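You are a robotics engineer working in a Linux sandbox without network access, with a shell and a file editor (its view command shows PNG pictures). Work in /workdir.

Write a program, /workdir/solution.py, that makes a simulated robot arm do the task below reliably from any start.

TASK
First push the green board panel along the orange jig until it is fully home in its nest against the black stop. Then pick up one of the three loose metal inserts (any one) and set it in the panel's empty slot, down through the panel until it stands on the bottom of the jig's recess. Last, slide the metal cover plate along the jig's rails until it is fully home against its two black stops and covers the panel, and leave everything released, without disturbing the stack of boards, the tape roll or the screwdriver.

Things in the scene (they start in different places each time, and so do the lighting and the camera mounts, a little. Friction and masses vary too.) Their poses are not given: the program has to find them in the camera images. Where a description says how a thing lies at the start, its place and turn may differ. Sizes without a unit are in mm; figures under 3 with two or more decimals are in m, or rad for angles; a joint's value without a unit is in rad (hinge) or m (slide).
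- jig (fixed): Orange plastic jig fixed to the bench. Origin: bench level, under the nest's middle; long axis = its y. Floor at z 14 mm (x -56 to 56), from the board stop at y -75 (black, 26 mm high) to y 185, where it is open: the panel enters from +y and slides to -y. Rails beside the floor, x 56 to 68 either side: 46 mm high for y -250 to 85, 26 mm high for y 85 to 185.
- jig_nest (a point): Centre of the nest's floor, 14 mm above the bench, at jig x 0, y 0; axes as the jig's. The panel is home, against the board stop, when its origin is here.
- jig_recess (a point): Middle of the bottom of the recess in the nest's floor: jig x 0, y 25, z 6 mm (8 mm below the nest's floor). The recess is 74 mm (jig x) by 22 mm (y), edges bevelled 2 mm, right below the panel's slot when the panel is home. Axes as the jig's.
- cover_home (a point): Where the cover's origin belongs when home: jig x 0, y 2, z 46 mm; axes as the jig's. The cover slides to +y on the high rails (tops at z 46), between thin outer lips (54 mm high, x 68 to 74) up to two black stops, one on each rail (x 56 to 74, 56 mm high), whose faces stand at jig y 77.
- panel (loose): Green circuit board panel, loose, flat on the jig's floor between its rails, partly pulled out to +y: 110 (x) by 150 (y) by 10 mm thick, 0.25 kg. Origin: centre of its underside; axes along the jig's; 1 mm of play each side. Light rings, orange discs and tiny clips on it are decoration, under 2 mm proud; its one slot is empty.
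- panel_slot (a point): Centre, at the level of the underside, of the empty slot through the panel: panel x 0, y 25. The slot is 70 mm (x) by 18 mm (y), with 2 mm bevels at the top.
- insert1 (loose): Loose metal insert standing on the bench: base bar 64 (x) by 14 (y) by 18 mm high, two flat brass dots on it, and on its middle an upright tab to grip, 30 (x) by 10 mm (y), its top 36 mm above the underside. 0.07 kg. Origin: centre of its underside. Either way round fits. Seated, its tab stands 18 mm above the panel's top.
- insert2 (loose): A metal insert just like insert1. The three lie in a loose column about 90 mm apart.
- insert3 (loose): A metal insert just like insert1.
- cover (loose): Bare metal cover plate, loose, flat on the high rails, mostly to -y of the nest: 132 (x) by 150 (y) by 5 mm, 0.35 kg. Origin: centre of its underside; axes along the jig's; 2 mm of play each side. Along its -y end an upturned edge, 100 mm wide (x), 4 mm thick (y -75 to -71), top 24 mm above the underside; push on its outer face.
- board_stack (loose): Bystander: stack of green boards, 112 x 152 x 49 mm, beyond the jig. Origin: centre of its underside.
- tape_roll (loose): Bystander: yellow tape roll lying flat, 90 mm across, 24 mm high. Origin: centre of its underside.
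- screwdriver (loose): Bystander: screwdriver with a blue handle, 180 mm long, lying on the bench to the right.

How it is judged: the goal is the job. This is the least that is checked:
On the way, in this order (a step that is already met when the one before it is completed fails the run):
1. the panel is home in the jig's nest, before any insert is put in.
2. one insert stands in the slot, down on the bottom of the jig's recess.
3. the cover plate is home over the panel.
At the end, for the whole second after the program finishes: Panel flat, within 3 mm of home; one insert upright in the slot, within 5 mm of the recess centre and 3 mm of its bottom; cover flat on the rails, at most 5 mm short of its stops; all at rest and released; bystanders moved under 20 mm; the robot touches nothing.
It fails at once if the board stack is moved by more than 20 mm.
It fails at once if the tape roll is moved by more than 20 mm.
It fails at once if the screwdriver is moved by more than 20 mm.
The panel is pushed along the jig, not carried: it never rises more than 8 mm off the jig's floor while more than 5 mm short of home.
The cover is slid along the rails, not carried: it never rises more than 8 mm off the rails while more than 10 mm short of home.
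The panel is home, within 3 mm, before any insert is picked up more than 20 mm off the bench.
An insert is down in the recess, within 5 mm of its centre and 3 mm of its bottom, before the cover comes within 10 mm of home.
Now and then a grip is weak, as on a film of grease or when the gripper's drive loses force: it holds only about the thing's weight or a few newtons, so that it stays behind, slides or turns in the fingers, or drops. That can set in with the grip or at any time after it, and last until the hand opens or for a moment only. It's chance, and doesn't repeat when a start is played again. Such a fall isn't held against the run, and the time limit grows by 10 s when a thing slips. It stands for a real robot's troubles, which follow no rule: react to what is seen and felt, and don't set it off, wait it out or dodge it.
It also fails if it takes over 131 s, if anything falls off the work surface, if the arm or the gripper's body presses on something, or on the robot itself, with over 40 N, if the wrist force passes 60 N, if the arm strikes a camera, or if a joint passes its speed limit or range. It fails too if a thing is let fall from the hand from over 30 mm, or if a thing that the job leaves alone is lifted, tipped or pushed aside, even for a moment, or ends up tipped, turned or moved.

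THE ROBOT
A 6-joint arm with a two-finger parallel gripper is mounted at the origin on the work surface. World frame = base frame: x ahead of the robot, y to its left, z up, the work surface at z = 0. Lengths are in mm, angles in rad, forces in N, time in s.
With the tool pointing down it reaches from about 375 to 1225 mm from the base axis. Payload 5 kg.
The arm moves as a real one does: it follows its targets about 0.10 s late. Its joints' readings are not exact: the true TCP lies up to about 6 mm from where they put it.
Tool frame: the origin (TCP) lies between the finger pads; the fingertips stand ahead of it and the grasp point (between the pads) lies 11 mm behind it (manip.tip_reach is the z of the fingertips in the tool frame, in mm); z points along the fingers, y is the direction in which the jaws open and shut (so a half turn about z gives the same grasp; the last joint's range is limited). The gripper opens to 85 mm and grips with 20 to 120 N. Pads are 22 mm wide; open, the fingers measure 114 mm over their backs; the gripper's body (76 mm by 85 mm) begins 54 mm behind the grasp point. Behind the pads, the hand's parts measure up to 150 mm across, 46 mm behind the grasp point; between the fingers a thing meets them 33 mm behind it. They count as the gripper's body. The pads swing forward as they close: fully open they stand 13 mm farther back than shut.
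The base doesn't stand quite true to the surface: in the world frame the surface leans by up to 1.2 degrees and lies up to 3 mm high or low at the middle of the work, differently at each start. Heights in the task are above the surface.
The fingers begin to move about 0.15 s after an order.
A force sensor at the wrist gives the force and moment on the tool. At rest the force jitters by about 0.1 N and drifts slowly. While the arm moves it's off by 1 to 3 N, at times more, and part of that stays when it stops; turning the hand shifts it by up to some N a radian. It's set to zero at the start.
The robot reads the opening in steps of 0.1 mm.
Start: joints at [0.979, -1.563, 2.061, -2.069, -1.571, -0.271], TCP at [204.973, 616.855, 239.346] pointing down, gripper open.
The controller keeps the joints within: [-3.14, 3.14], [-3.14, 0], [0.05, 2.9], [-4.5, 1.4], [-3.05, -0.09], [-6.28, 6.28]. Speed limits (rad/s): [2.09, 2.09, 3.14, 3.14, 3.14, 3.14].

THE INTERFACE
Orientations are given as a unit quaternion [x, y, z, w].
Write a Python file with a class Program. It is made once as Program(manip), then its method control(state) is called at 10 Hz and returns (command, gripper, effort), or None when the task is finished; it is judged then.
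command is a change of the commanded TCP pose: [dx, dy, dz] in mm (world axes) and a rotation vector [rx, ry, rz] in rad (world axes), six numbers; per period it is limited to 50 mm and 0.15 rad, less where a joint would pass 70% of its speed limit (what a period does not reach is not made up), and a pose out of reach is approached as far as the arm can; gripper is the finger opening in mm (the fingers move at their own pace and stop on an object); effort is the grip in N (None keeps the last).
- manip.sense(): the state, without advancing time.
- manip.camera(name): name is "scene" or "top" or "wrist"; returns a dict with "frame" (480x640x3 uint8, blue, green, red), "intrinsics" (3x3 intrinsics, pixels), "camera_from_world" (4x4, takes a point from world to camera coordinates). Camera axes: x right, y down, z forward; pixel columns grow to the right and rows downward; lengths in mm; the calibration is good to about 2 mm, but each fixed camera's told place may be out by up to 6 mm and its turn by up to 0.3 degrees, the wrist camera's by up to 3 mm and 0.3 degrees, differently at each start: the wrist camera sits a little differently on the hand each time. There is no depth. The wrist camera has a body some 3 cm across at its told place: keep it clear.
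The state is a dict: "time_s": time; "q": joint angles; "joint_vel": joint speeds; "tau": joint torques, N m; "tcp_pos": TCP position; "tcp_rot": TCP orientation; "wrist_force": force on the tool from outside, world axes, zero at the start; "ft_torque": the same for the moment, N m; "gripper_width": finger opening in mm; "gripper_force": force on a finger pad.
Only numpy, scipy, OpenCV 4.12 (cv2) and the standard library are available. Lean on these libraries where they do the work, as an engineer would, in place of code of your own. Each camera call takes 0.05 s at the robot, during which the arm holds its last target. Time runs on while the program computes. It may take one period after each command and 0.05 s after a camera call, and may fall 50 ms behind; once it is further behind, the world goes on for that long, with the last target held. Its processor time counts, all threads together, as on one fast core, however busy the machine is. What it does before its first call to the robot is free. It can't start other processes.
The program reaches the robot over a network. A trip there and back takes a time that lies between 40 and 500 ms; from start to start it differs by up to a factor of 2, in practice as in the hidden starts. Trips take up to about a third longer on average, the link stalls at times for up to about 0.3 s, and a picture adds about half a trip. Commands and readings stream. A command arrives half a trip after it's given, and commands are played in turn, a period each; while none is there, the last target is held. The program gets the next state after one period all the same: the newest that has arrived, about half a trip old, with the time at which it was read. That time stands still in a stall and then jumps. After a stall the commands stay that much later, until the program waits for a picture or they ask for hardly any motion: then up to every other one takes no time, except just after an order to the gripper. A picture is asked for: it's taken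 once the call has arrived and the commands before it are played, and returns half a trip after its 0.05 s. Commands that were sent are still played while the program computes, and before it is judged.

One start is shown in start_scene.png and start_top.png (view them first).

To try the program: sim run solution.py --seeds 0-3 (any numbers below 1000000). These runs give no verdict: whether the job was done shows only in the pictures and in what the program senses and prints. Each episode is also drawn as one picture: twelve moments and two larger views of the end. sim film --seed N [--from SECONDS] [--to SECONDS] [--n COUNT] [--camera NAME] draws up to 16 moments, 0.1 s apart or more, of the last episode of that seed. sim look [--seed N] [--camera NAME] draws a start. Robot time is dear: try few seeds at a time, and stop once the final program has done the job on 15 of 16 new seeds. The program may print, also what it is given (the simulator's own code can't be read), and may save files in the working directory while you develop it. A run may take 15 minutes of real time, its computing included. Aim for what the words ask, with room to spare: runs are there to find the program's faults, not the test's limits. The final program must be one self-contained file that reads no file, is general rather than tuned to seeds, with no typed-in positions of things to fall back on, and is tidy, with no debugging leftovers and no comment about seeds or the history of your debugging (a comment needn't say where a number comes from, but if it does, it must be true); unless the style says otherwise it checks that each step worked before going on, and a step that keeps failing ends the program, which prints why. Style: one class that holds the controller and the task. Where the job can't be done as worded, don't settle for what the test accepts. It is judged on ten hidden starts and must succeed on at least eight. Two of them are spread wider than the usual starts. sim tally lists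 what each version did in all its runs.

View /workdir/start_scene.png

View /workdir/start_top.png

```bash
cd /workdir; ls -la; sim --help; sim run --help; sim look --help; sim film --help; nproc; python3 -c "import cv2,scipy,numpy,sys;print(sys.version,cv2.__version__,scipy.__version__,numpy.__version__)"
```

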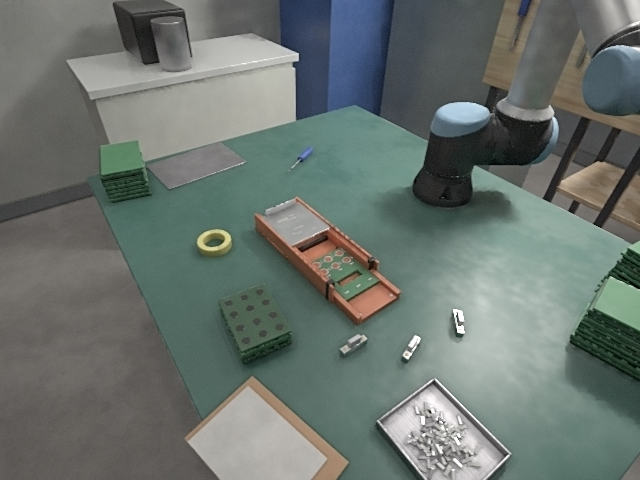

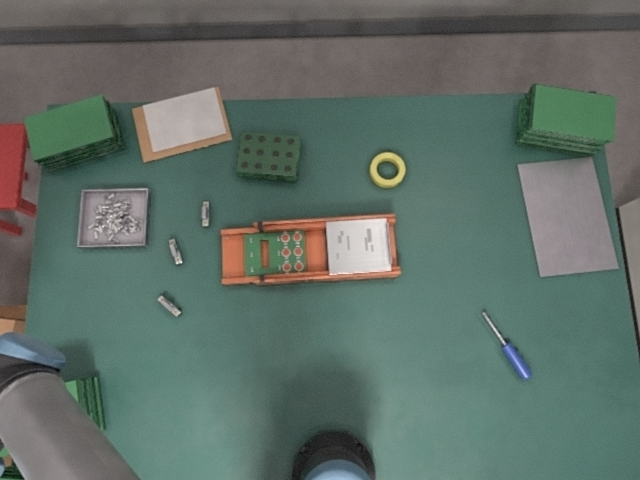

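```text
total 796
drwxr-xr-x  3 agent agent   4096 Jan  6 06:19 .
drwxr-xr-x 23 root  root    4096 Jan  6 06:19 ..
drwxr-xr-x  2 agent agent   4096 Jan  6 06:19 pics
-rw-r--r--  1 agent agent 409494 Jan  1  1970 start_scene.png
-rw-r--r--  1 agent agent 389758 Jan  1  1970 start_top.png
usage: sim [-h] {run,look,film,tally} ...

positional arguments:
  {run,look,film,tally}

options:
  -h, --help            show this help message and exit
usage: sim run [-h] [--seeds SEEDS] [--film] program

positional arguments:
  program

options:
  -h, --help     show this help message and exit
  --seeds SEEDS
  --film
usage: sim look [-h] [--seed SEED] [--camera CAMERA]

options:
  -h, --help       show this help message and exit
  --seed SEED
  --camera CAMERA
usage: sim film [-h] [--seed SEED] [--from START] [--to STOP] [--n N]
                [--camera CAMERA]

options:
  -h, --help       show this help message and exit
  --seed SEED
  --from START
  --to STOP
  --n N
  --camera CAMERA
4
3.13.15 (main, Aug  5 2026, 12:25:43) [GCC 15.3.0] 4.12.0 1.16.1 2.3.5
```

```bash
cd /workdir; sim look --seed 1 --camera wrist; sim look --seed 1 --camera top; sim look --seed 2; ls -la pics; sim tally
```

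```text
picture: /workdir/pics/look_1.png
picture: /workdir/pics/look_2.png
picture: /workdir/pics/look_3.png
total 1212
drwxr-xr-x 2 agent agent   4096 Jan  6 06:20 .
drwxr-xr-x 3 agent agent   4096 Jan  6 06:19 ..
-rw-r--r-- 1 agent agent 432784 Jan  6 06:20 look_1.png
-rw-r--r-- 1 agent agent 393004 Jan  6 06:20 look_2.png
-rw-r--r-- 1 agent agent 405440 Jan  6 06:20 look_3.png
no runs yet
```

View /workdir/pics/look_1.png

View /workdir/pics/look_2.png

View /workdir/pics/look_3.png

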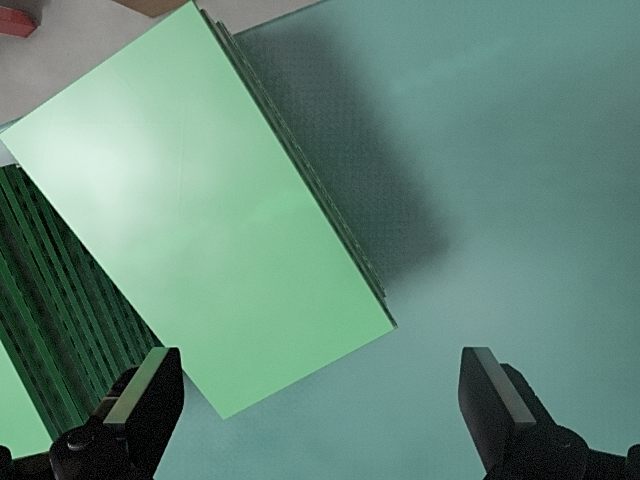

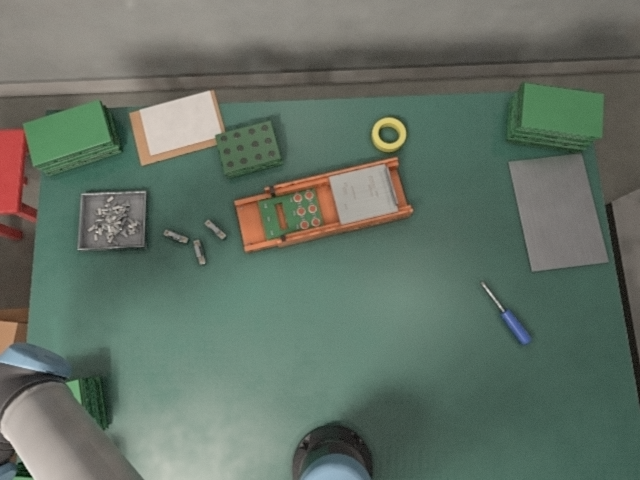

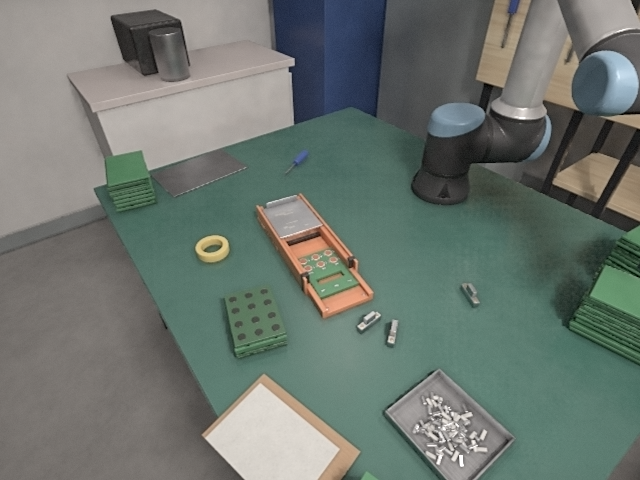

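```bash
cd /workdir; mkdir -p dev data; cat > dev/probe0.py <<'E'
import numpy as np, pickle, time, os, glob
class Program:
    def __init__(s, m):
        s.m=m
    def control(s, st):
        np.set_printoptions(precision=3, suppress=True)
        m=s.m
        print([a for a in dir(m) if not a.startswith('_')], m.tip_reach)
        print(st)
        d={}
        for n in ('top','scene','wrist'):
            d[n]=m.camera(n); print(n, list(d[n].keys()), d[n]['intrinsics'], np.linalg.inv(d[n]['camera_from_world']), m.sense()['time_s'])
        d['st']=st
        k=len(glob.glob('/workdir/data/start_*.pkl'))
        pickle.dump(d,open('/workdir/data/start_%d_%d.pkl'%(k,os.getpid()),'wb'))
        return None
E
time sim run dev/probe0.py --seeds 0-1; ls data
```

```text
seed 0: ran (2.78 s)
  peaks (forces smoothed over 0.04 s; joint_speed as a share of its limit): {'wrist_N': 0.03, 'joint_speed': 0.0}
  printed:
    ['IKError', 'camera', 'sense', 'tip_reach'] 8.0
    {'time_s': 0.0, 'q': array([ 0.979, -1.563,  2.061, -2.069, -1.571, -0.271]), 'joint_vel': array([ 0.001, -0.001, -0.002, -0.   , -0.001, -0.   ]), 'tau': array([  0.035, -43.003, -41.259,  -4.134,  -0.022,   0.017]), 'tcp_pos': array([204.973, 616.85 , 239.342]), 'tcp_rot': array([ 0.811,  0.585,  0.   , -0.   ]), 'wrist_force': array([0., 0., 0.]), 'ft_torque': array([-0., -0.,  0.]), 'gripper_force': 0.0, 'gripper_width': 85.36}
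    top ['frame', 'intrinsics', 'camera_from_world'] [[478.497   0.    317.103]
     [  0.    478.497 239.281]
     [  0.      0.      1.   ]] [[  -0.026   -0.98     0.198  306.363]
     [  -1.       0.028    0.008   -3.668]
     [  -0.013   -0.198   -0.98  1196.763]
     [   0.       0.       0.       1.   ]] 0.325
    scene ['frame', 'intrinsics', 'camera_from_world'] [[389.503   0.    310.1  ]
     [  0.    389.503 240.726]
     [  0.      0.      1.   ]] [[ -0.819   0.374  -0.436 975.344]
     [  0.574   0.554  -0.603 651.102]
     [  0.015  -0.744  -0.668 749.489]
     [  0.      0.      0.      1.   ]] 0.8333
    wrist ['frame', 'intrinsics', 'camera_from_world'] [[482.247   0.    324.556]
     [  0.    482.247 249.611]
     [  0.      0.      1.   ]] [[  0.949  -0.298  -0.101 231.01 ]
     [ -0.315  -0.9    -0.301 695.352]
     [ -0.001   0.317  -0.948 372.134]
     [  0.      0.      0.      1.   ]] 1.2833
seed 1: ran (2.44 s)
  peaks (forces smoothed over 0.04 s; joint_speed as a share of its limit): {'wrist_N': 0.03, 'joint_speed': 0.0}
  printed:
    ['IKError', 'camera', 'sense', 'tip_reach'] 8.0
    {'time_s': 0.0, 'q': array([ 0.979, -1.563,  2.061, -2.069, -1.571, -0.271]), 'joint_vel': array([-0.   ,  0.   , -0.001, -0.   ,  0.003,  0.002]), 'tau': array([ -0.883, -41.62 , -41.666,  -4.168,   0.011,   0.038]), 'tcp_pos': array([204.973, 616.857, 239.344]), 'tcp_rot': array([ 0.811,  0.585,  0.   , -0.   ]), 'wrist_force': array([0., 0., 0.]), 'ft_torque': array([0.005, 0.003, 0.002]), 'gripper_force': 0.0, 'gripper_width': 85.36}
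    top ['frame', 'intrinsics', 'camera_from_world'] [[478.497   0.    317.103]
     [  0.    478.497 239.281]
     [  0.      0.      1.   ]] [[  -0.041   -0.981    0.19   308.608]
     [  -0.999    0.042   -0.      21.562]
     [  -0.008   -0.19    -0.982 1218.915]
     [   0.       0.       0.       1.   ]] 0.2583
    scene ['frame', 'intrinsics', 'camera_from_world'] [[389.503   0.    310.1  ]
     [  0.    389.503 240.726]
     [  0.      0.      1.   ]] [[ -0.804   0.374  -0.463 989.41 ]
     [  0.595   0.529  -0.605 638.755]
     [  0.019  -0.762  -0.647 693.147]
     [  0.      0.      0.      1.   ]] 0.575
    wrist ['frame', 'intrinsics', 'camera_from_world'] [[482.247   0.    324.556]
     [  0.    482.247 249.611]
     [  0.      0.      1.   ]] [[  0.949  -0.298  -0.101 231.005]
     [ -0.315  -0.9    -0.301 695.354]
     [ -0.001   0.317  -0.948 372.132]
     [  0.      0.      0.      1.   ]] 1.0333
2 run
start_0_1037.pkl
start_1_1036.pkl

real	0m3.799s
user	0m0.022s
sys	0m0.009s
```

```bash
cd /workdir; cat > dev/v0.py <<'E'
import pickle,glob,cv2,numpy as np
o=[]
for f in sorted(glob.glob('data/start_*')):
    d=pickle.load(open(f,'rb'))
    o.append(cv2.resize(d['top']['frame'][130:330,130:430],None,fx=4,fy=4,interpolation=cv2.INTER_CUBIC))
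cv2.imwrite('pics/v.png',np.vstack(o))
E
python3 dev/v0.py
```

View /workdir/pics/v.png

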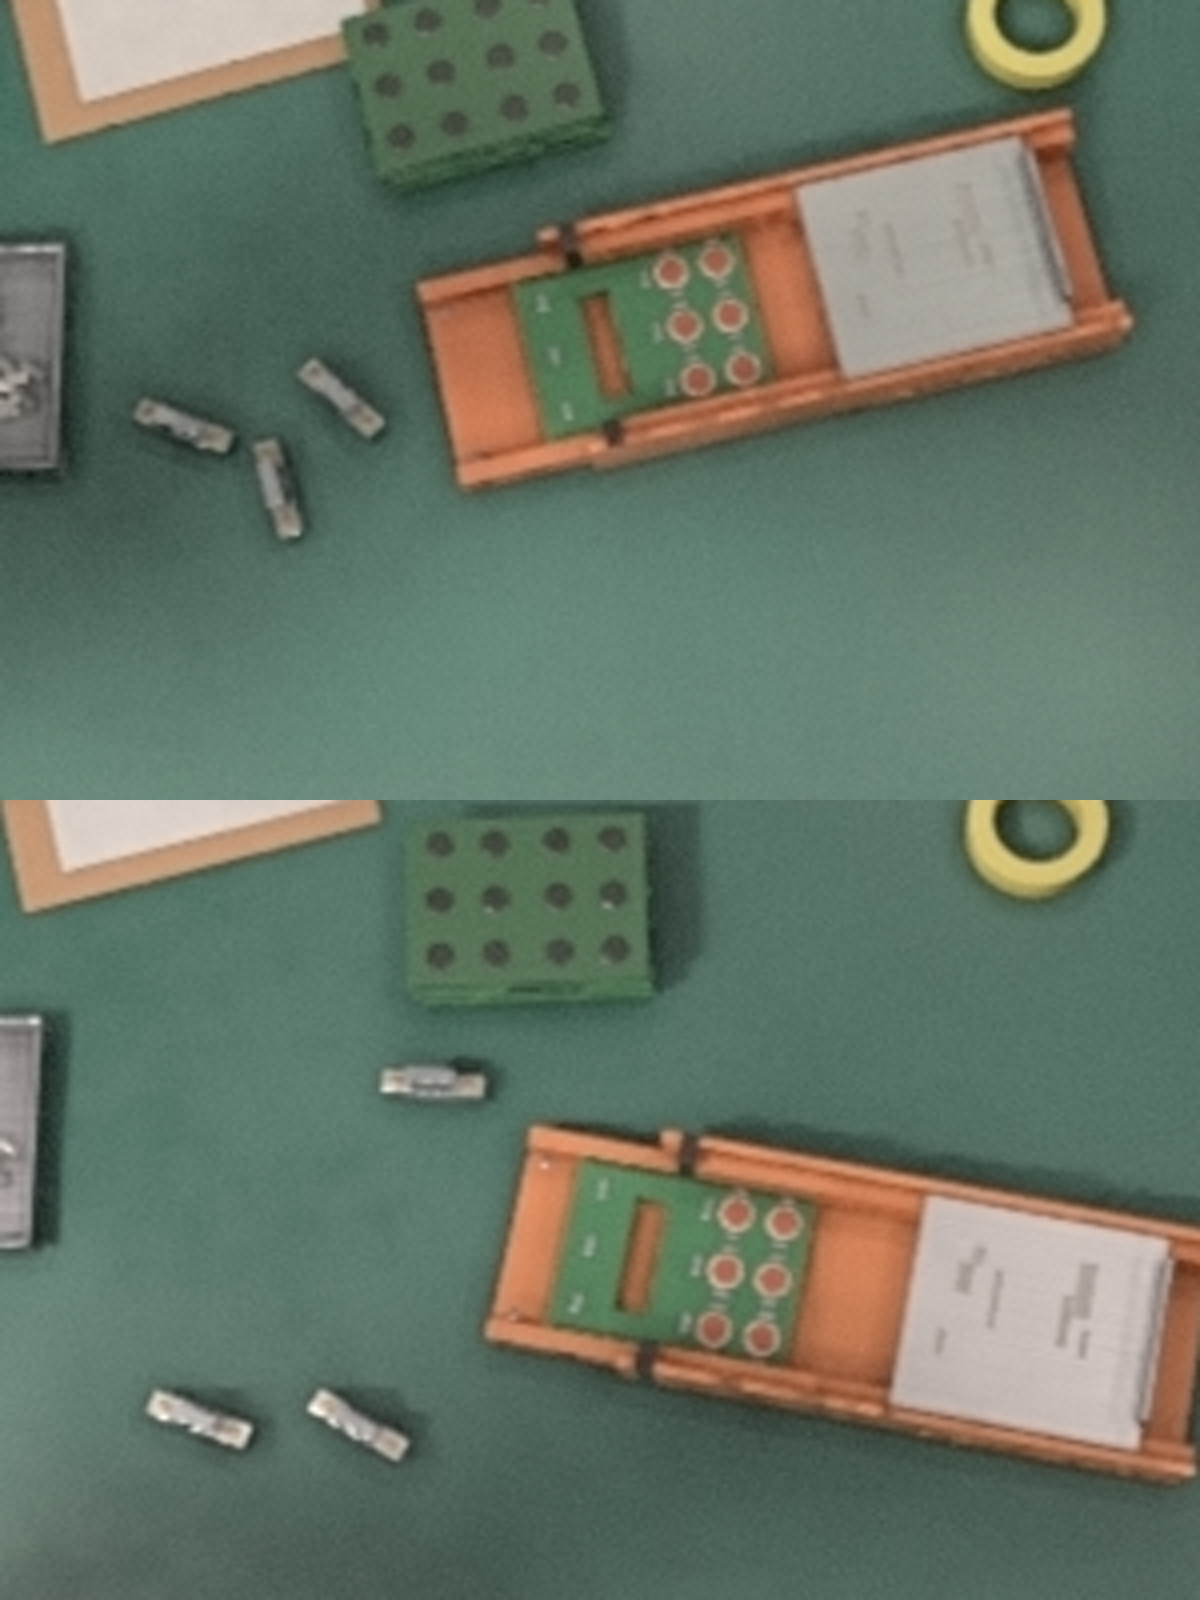

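```bash
cd /workdir; cat > dev/probe1.py <<'E'
import numpy as np, pickle, os, cv2
from scipy.spatial.transform import Rotation as Rot
def back(cam, uv, z):
    T=np.linalg.inv(cam['camera_from_world']); uv=np.atleast_2d(uv)
    d=np.c_[uv,np.ones(len(uv))]@np.linalg.inv(cam['intrinsics']).T@T[:3,:3].T
    return T[:3,3]+d*((z-T[2,3])/d[:,2])[:,None]
def down(yaw):
    c,s=np.cos(yaw),np.sin(yaw)
    return Rot.from_matrix(np.array([[c,s,0],[s,-c,0],[0,0,-1]]))
class Program:
    def __init__(s, m):
        s.m=m; s.g=s.run(); s.w=85; s.pics=[]; s.log=[]
    def control(s, st):
        s.st=st
        c=next(s.g,None)
        s.log.append((st,None if c is None else (s.p.copy(),s.R.as_quat(),s.w)))
        if c is None:
            pickle.dump(dict(pics=s.pics,log=s.log),open('/workdir/data/survey_%d.pkl'%os.getpid(),'wb')); print(os.getpid()); return None
        return c,s.w,40
    def move(s,p,R,v=250):
        p0,R0=s.p.copy(),s.R; rv=(R*R0.inv()).as_rotvec()
        n=int(max(np.linalg.norm(p-p0)/v*15,np.linalg.norm(rv)/1.2*15,4))+1
        for i in range(1,n+1):
            t=i/n; t=t*t*(3-2*t)
            q=p0+(p-p0)*t; Q=Rot.from_rotvec(rv*t)*R0
            c=np.r_[q-s.p,(Q*s.R.inv()).as_rotvec()]; s.p,s.R=q,Q
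            yield c
        for i in range(3): yield np.zeros(6)
    def snap(s,name,cam='wrist'):
        d=s.m.camera(cam); d['st']=s.m.sense(); d['name']=name; d['cmd']=s.p.copy(); s.pics.append(d)
        print(name,round(d['st']['time_s'],2),np.round(d['st']['tcp_pos']-s.p,2),np.round(d['st']['wrist_force'],1),np.round(np.linalg.inv(d['camera_from_world'])[:3,3]-d['st']['tcp_pos'],2))
        return d
    def run(s):
        s.p=s.st['tcp_pos'].copy(); s.R=Rot.from_quat(s.st['tcp_rot'])
        top=s.snap('top','top'); s.snap('scene','scene')
        h=cv2.cvtColor(top['frame'],cv2.COLOR_BGR2HSV)
        m=((h[...,0]<14)&(h[...,0]>4)&(h[...,1]>100)).astype(np.uint8)
        m=cv2.morphologyEx(m,cv2.MORPH_CLOSE,np.ones((5,5)))
        n,l,stt,c=cv2.connectedComponentsWithStats(m)
        k=1+np.argmax(stt[1:,4]*(stt[1:,0]>100)); v,u=np.nonzero(l==k)
        P=back(top,np.c_[u,v],30)[:,:2].astype(np.float32)
        (cx,cy),(a,b),an=cv2.minAreaRect(P); an=np.radians(an+(90 if b>a else 0))
        ey=np.array([np.cos(an),np.sin(an),0]); ey*=np.sign(ey[1]); ex=np.cross(ey,[0,0,1])
        o=np.array([cx,cy,0])+32.5*ey; yaw=np.arctan2(ex[1],ex[0]); print(o,yaw,a,b)
        J=lambda x,y,z:o+x*ex+y*ey+np.array([0,0,z])
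        Y=down(yaw+np.pi/2)
        yield from s.move(J(0,230,240),Y); s.snap('ins_hi')
        yield from s.move(J(0,-20,260),Y); s.snap('jig_hi')
        yield from s.move(J(0,40,140),Y); s.snap('jig_mid')
        s.w=0
        yield from s.move(J(0,150,90),Y); s.snap('jig_mouth')
        s.w=30
        yield from s.move(J(0,230,90),Y); s.snap('ins_lo')
        yield from s.move(J(0,60,130),down(yaw)); s.snap('slot_hi')
        s.w=10
        yield from s.move(J(0,60,75),down(yaw)); s.snap('slot_lo')
        s.w=85
        yield from s.move(J(0,-200,140),Y); s.snap('cover')
E
sim run dev/probe1.py --seeds 0-3; cat > dev/sheet.py <<'E'
import pickle,sys,cv2,numpy as np
d=pickle.load(open(sys.argv[1],'rb'))['pics']
idx=[int(a) for a in sys.argv[2:]] or range(len(d))
o=[]
for i in idx:
    f=d[i]['frame'].copy(); cv2.putText(f,'%d %s'%(i,d[i].get('name','')),(5,20),0,.6,(0,255,255),1); o.append(f)
while len(o)%3:o.append(o[0]*0)
cv2.imwrite('pics/v.png',np.vstack([np.hstack(o[i:i+3]) for i in range(0,len(o),3)]))
E
```

```text
seed 0: ran (20.63 s)
  peaks (forces smoothed over 0.04 s; joint_speed as a share of its limit): {'wrist_N': 2.08, 'joint_speed': 0.49}
  printed:
    top 0.33 [-0.    0.01  0.01] [-0.   0.1  0. ] [ 101.39 -620.52  957.41]
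    scene 0.83 [-0.  0. -0.] [ 0.  -0.1  0.1] [770.37  34.25 510.15]
    [515.51591514 -28.18602349   0.        ] -0.22321843940328062 438.4443359375 159.8011474609375
    ins_hi 5.11 [-0.    0.01  0.  ] [-1.3  0.2  0.1] [ 18.28  80.66 132.78]
    jig_hi 7.58 [-0.    0.01  0.  ] [-0.8  0.6 -0.1] [ 18.28  80.66 132.78]
    jig_mid 9.29 [0. 0. 0.] [-1.  -0.1 -0.1] [ 18.26  80.68 132.75]
    jig_mouth 10.92 [-0.01  0.01 -0.  ] [-1.   0.3  0. ] [ 18.27  80.68 132.77]
    ins_lo 12.23 [0.   0.01 0.  ] [-0.6  0.3 -0.2] [ 18.25  80.69 132.77]
    slot_hi 15.06 [-0.    0.01  0.  ] [ 7.  -8.7 -0.5] [ 80.68 -18.27 132.78]
    slot_lo 16.33 [ 0.  0. -0.] [ 6.7 -9.   0.1] [ 80.66 -18.27 132.74]
    cover 19.2 [0. 0. 0.] [-0.6  0.  -0.2] [ 18.28  80.66 132.78]
    1342
seed 1: ran (19.18 s)
  peaks (forces smoothed over 0.04 s; joint_speed as a share of its limit): {'wrist_N': 1.65, 'joint_speed': 0.46}
  printed:
    top 0.26 [0.   0.   0.01] [-0.1  0.1 -0.1] [ 103.64 -595.3   979.56]
    scene 0.57 [ 0.   -0.    0.01] [ 0.  -0.1  0.2] [784.43  21.9  453.8 ]
    [623.24623768  35.81320569   0.        ] 0.19493651750923652 163.08544921875 437.8452453613281
    ins_hi 4.42 [ 0.   -0.01  0.  ] [ 1.9  2.7 -0. ] [-16.06  81.14 132.77]
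    jig_hi 6.73 [0.   0.   0.01] [ 1.6  2.6 -0. ] [-16.06  81.13 132.77]
    jig_mid 8.38 [-0. -0. -0.] [2.  2.4 0.4] [-16.08  81.15 132.75]
    jig_mouth 9.87 [0.   0.01 0.  ] [2.  2.4 0.2] [-16.09  81.15 132.76]
    ins_lo 11.08 [0. 0. 0.] [2.1 2.5 0.3] [-16.09  81.16 132.77]
    slot_hi 13.82 [-0. -0. -0.] [-5.6 -0.2  0. ] [ 81.14  16.06 132.78]
    slot_lo 15.06 [ 0. -0. -0.] [-5.4 -0.4  0. ] [ 81.13  16.06 132.73]
    cover 17.77 [-0.   -0.01 -0.  ] [ 1.9  2.4 -0.1] [-16.06  81.14 132.78]
    1341
seed 2: ran (21.87 s)
  peaks (forces smoothed over 0.04 s; joint_speed as a share of its limit): {'wrist_N': 1.95, 'joint_speed': 0.49}
  printed:
    top 0.38 [0. 0. 0.] [-0.2 -0.1  0.2] [  90.61 -596.6   979.94]
    scene 1.01 [ 0. -0. -0.] [-0.1 -0.  -0. ] [786.84  38.57 496.25]
    [557.83079579  29.77133009   0.        ] -0.18941134041943314 439.6860656738281 155.78675842285156
    ins_hi 5.32 [ 0.01 -0.   -0.  ] [ 0.6  0.2 -0.2] [ 15.52  81.24 132.78]
    jig_hi 7.8 [0.01 0.   0.  ] [ 0.   0.3 -0.1] [ 15.53  81.23 132.78]
    jig_mid 9.62 [ 0.  0. -0.] [0.1 0.  0. ] [ 15.51  81.25 132.75]
    jig_mouth 11.46 [0.01 0.   0.  ] [ 0.1 -0.1  0.1] [ 15.5   81.26 132.75]
    ins_lo 12.81 [0.   0.01 0.  ] [ 0.1 -0.2 -0.1] [ 15.5   81.26 132.76]
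    slot_hi 15.9 [ 0.01 -0.    0.01] [-2.3 -0.8  0.3] [ 81.25 -15.52 132.78]
    slot_lo 17.33 [ 0.  0. -0.] [-2.7 -1.2 -0.2] [ 81.25 -15.52 132.77]
    cover 20.37 [ 0.   -0.01  0.01] [-0.2  0.2 -0.4] [ 15.54  81.24 132.78]
    1345
seed 3: ran (21.38 s)
  peaks (forces smoothed over 0.04 s; joint_speed as a share of its limit): {'wrist_N': 2.33, 'joint_speed': 0.47}
  printed:
    top 0.4 [0. 0. 0.] [-0.  -0.1  0. ] [  83.75 -603.49  975.21]
    scene 0.89 [ 0.01 -0.    0.  ] [-0.1 -0.  -0.1] [774.11  29.05 497.93]
    [545.26633976 -13.19242786   0.        ] 0.03507383987872197 156.6402587890625 437.3517761230469
    ins_hi 5.03 [ 0. -0. -0.] [-0.7  0.5 -0.4] [ -2.94  82.66 132.78]
    jig_hi 7.51 [ 0.   -0.01 -0.  ] [-0.6  0.  -0.7] [ -2.94  82.66 132.78]
    jig_mid 9.39 [-0.   -0.   -0.01] [-0.6  0.2 -0.5] [ -2.95  82.67 132.76]
    jig_mouth 11.05 [ 0. -0. -0.] [-0.4  0.1 -0.4] [ -2.96  82.68 132.77]
    ins_lo 12.47 [ 0. -0. -0.] [-0.5  0.  -0.6] [ -2.96  82.68 132.78]
    slot_hi 15.51 [ 0.01 -0.    0.  ] [ 0.2 -2.2 -0.6] [ 82.66   2.94 132.78]
    slot_lo 16.95 [ 0.01 -0.   -0.  ] [-0.  -1.8 -0.5] [ 82.65   2.94 132.73]
    cover 19.93 [ 0.  0. -0.] [-0.4  0.2 -0.3] [ -2.94  82.65 132.78]
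    1343
seed 0 drawn, picture: /workdir/pics/film_6_0.png
seed 1 drawn, picture: /workdir/pics/film_6_1.png
seed 2 drawn, picture: /workdir/pics/film_6_2.png
seed 3 drawn, picture: /workdir/pics/film_6_3.png
4 run
```

```bash
cd /workdir; cd data; mv survey_1342.pkl sv0.pkl; mv survey_1341.pkl sv1.pkl; mv survey_1345.pkl sv2.pkl; mv survey_1343.pkl sv3.pkl; cd ..; python3 dev/sheet.py data/sv0.pkl 0 2 3 4 5 6 7 8 9; cp pics/v.png pics/v1.png;  python3 dev/sheet.py data/sv3.pkl 0 2 3 4 5 6 7 8 9
```

View /workdir/pics/v1.png

View /workdir/pics/v.png

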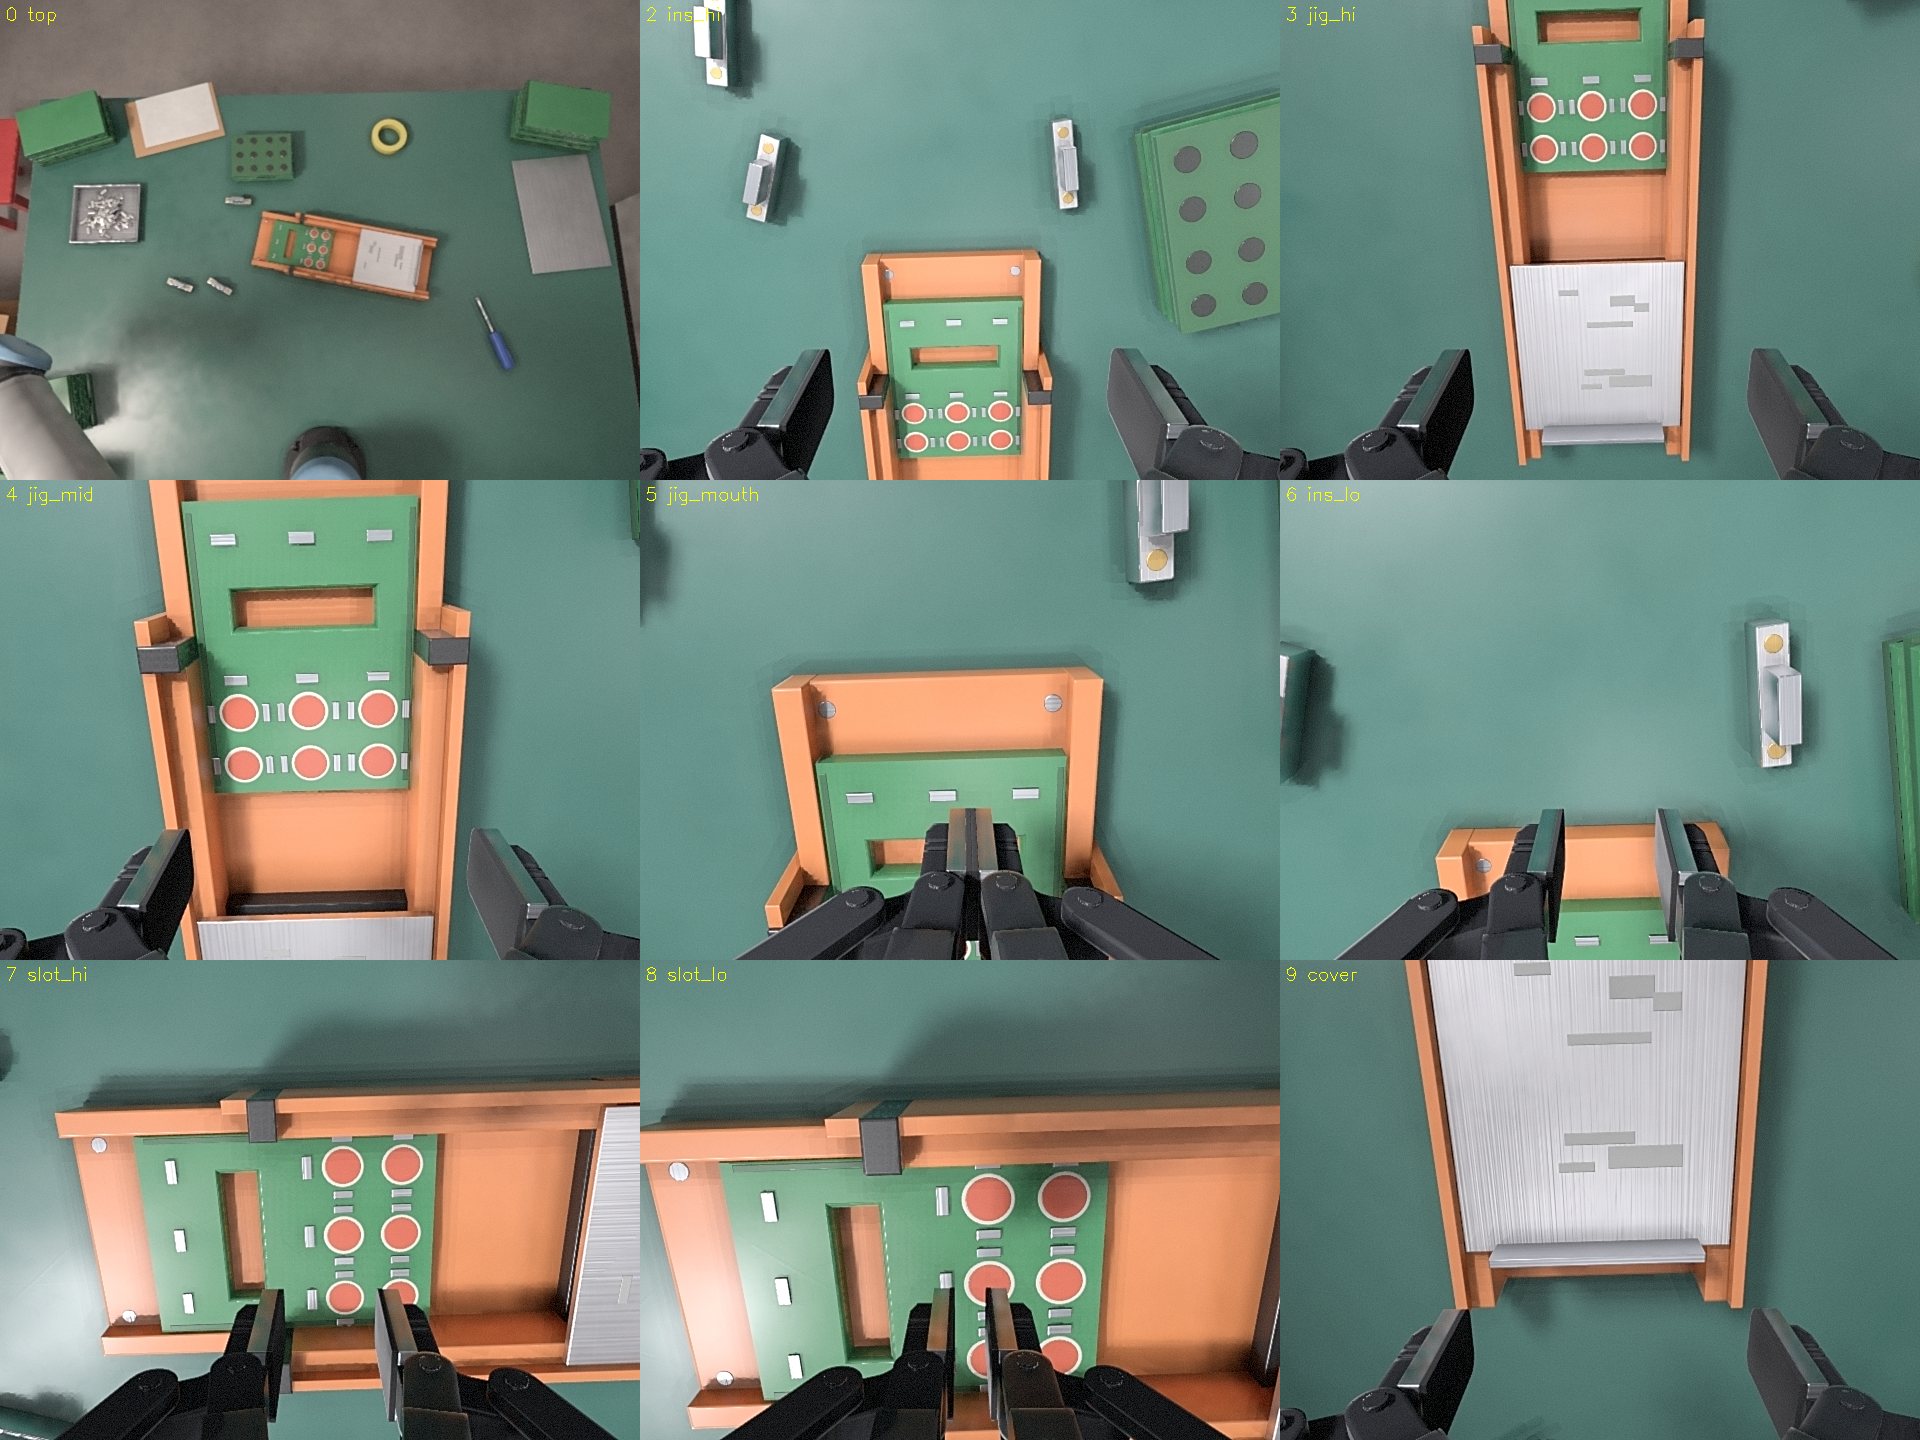

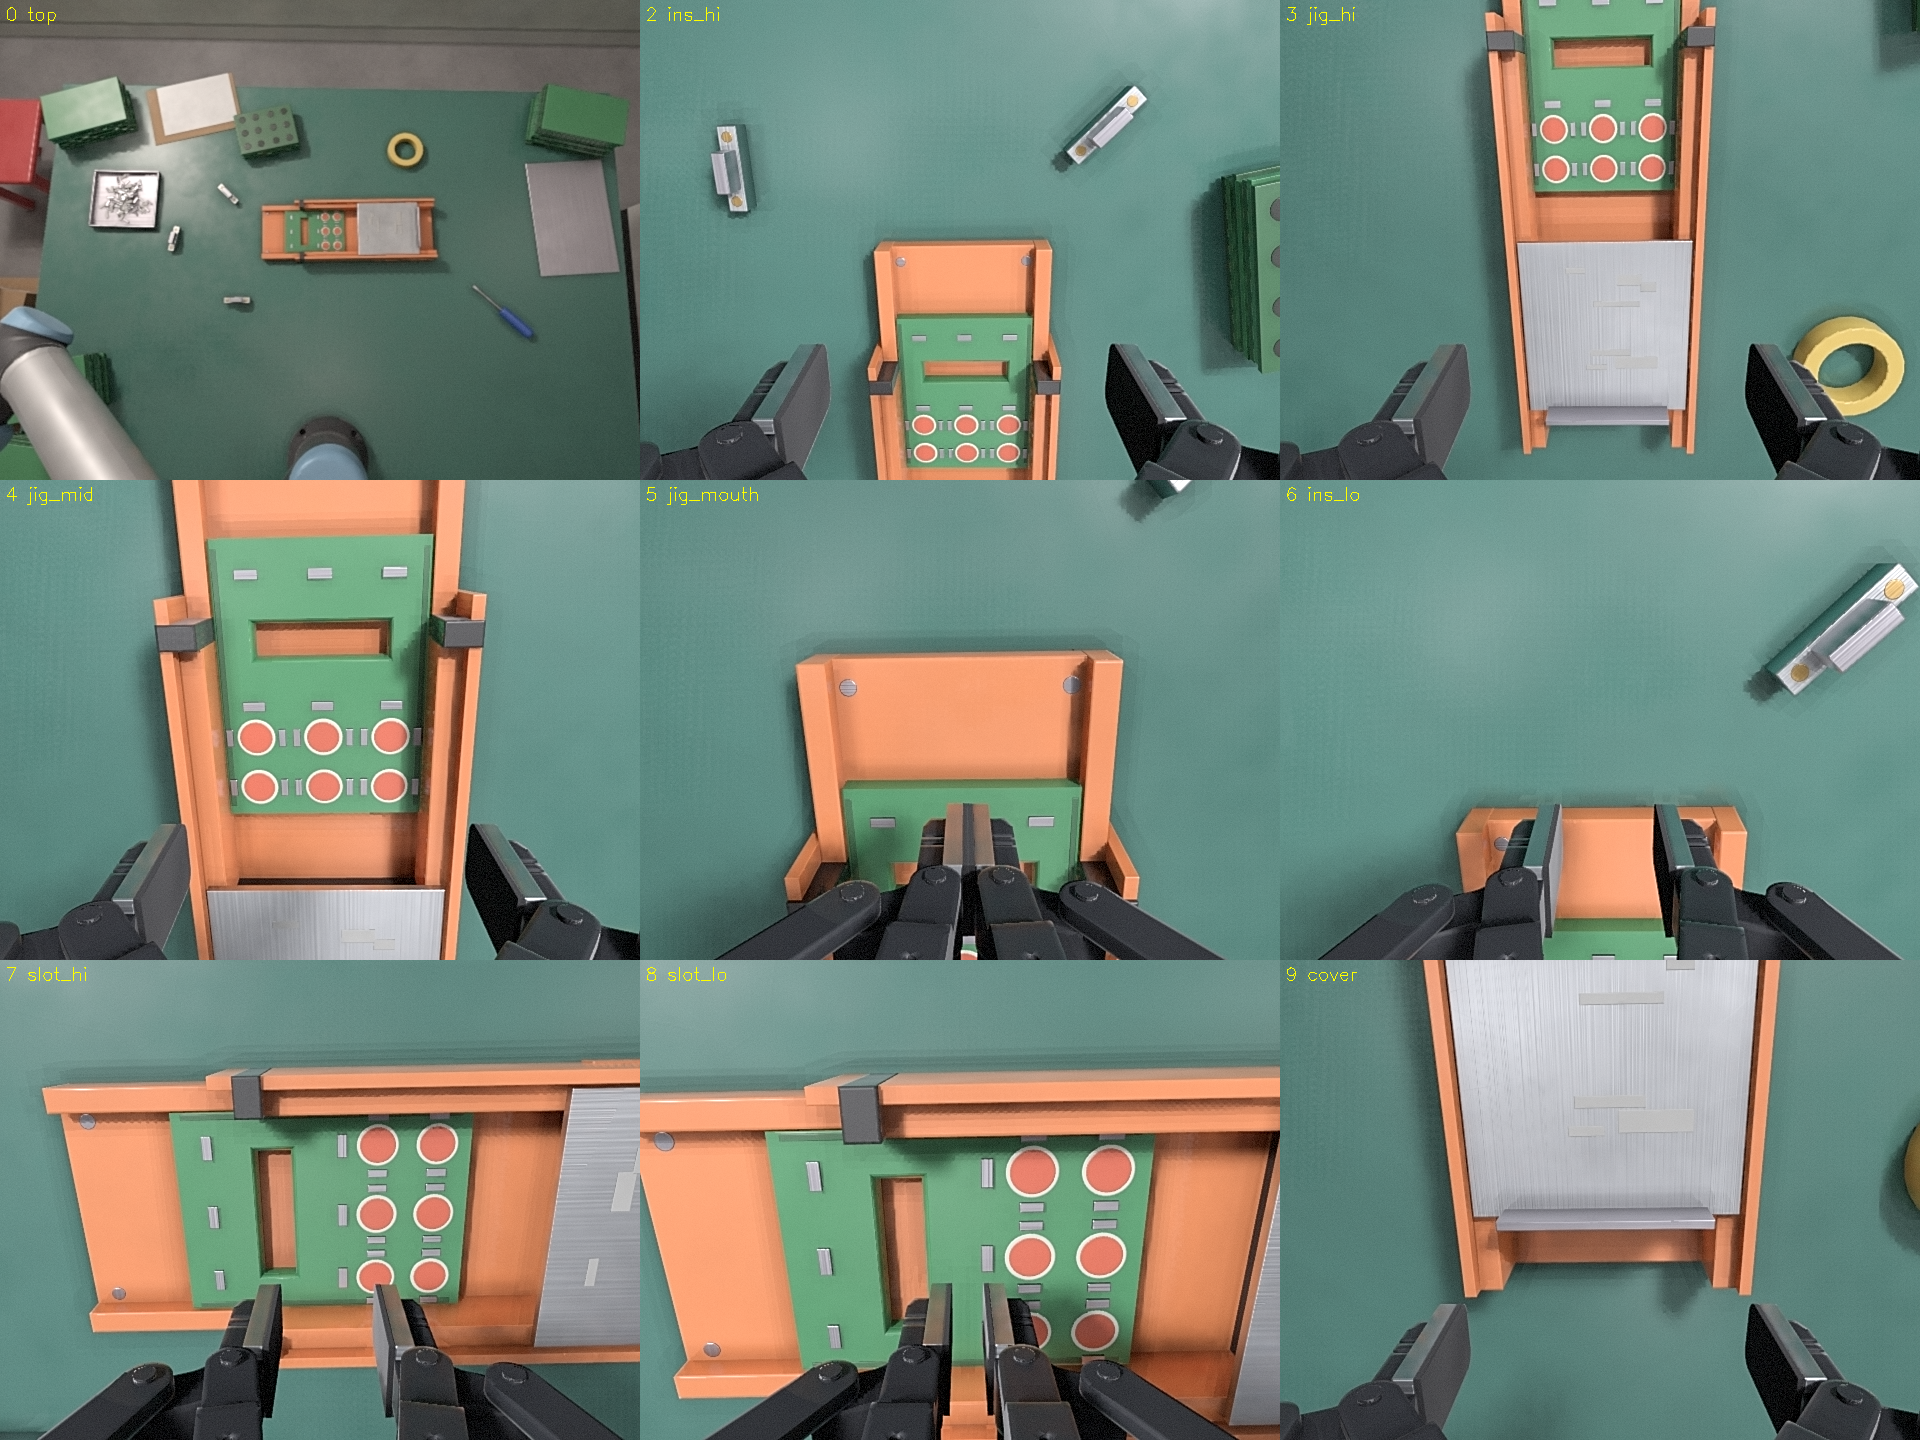

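```bash
cd /workdir; cat > dev/v1.py <<'E'
import pickle,cv2,numpy as np
D=[pickle.load(open('data/sv%d.pkl'%i,'rb'))['pics'] for i in range(4)]
def ch(f):
    f=f.astype(np.float32); return cv2.cvtColor(np.clip(128+500*(f[...,2]-f[...,1])/(f.sum(2)+60),0,255).astype(np.uint8),cv2.COLOR_GRAY2BGR)
rows=[np.hstack([D[1][4]['frame'],ch(D[1][4]['frame']),ch(D[0][8]['frame'])]),np.hstack([D[2][7]['frame'],ch(D[2][7]['frame']),ch(D[2][2]['frame'])])]
z=lambda f,x,y:cv2.resize(f[y:y+160,x:x+160],None,fx=4,fy=4,interpolation=cv2.INTER_NEAREST)
rows.append(np.hstack([z(D[0][6]['frame'],410,135),z(D[3][6]['frame'],480,70),z(D[0][8]['frame'],140,230)]))
cv2.imwrite('pics/v.png',np.vstack(rows))
E
python3 dev/v1.py
```

View /workdir/pics/v.png

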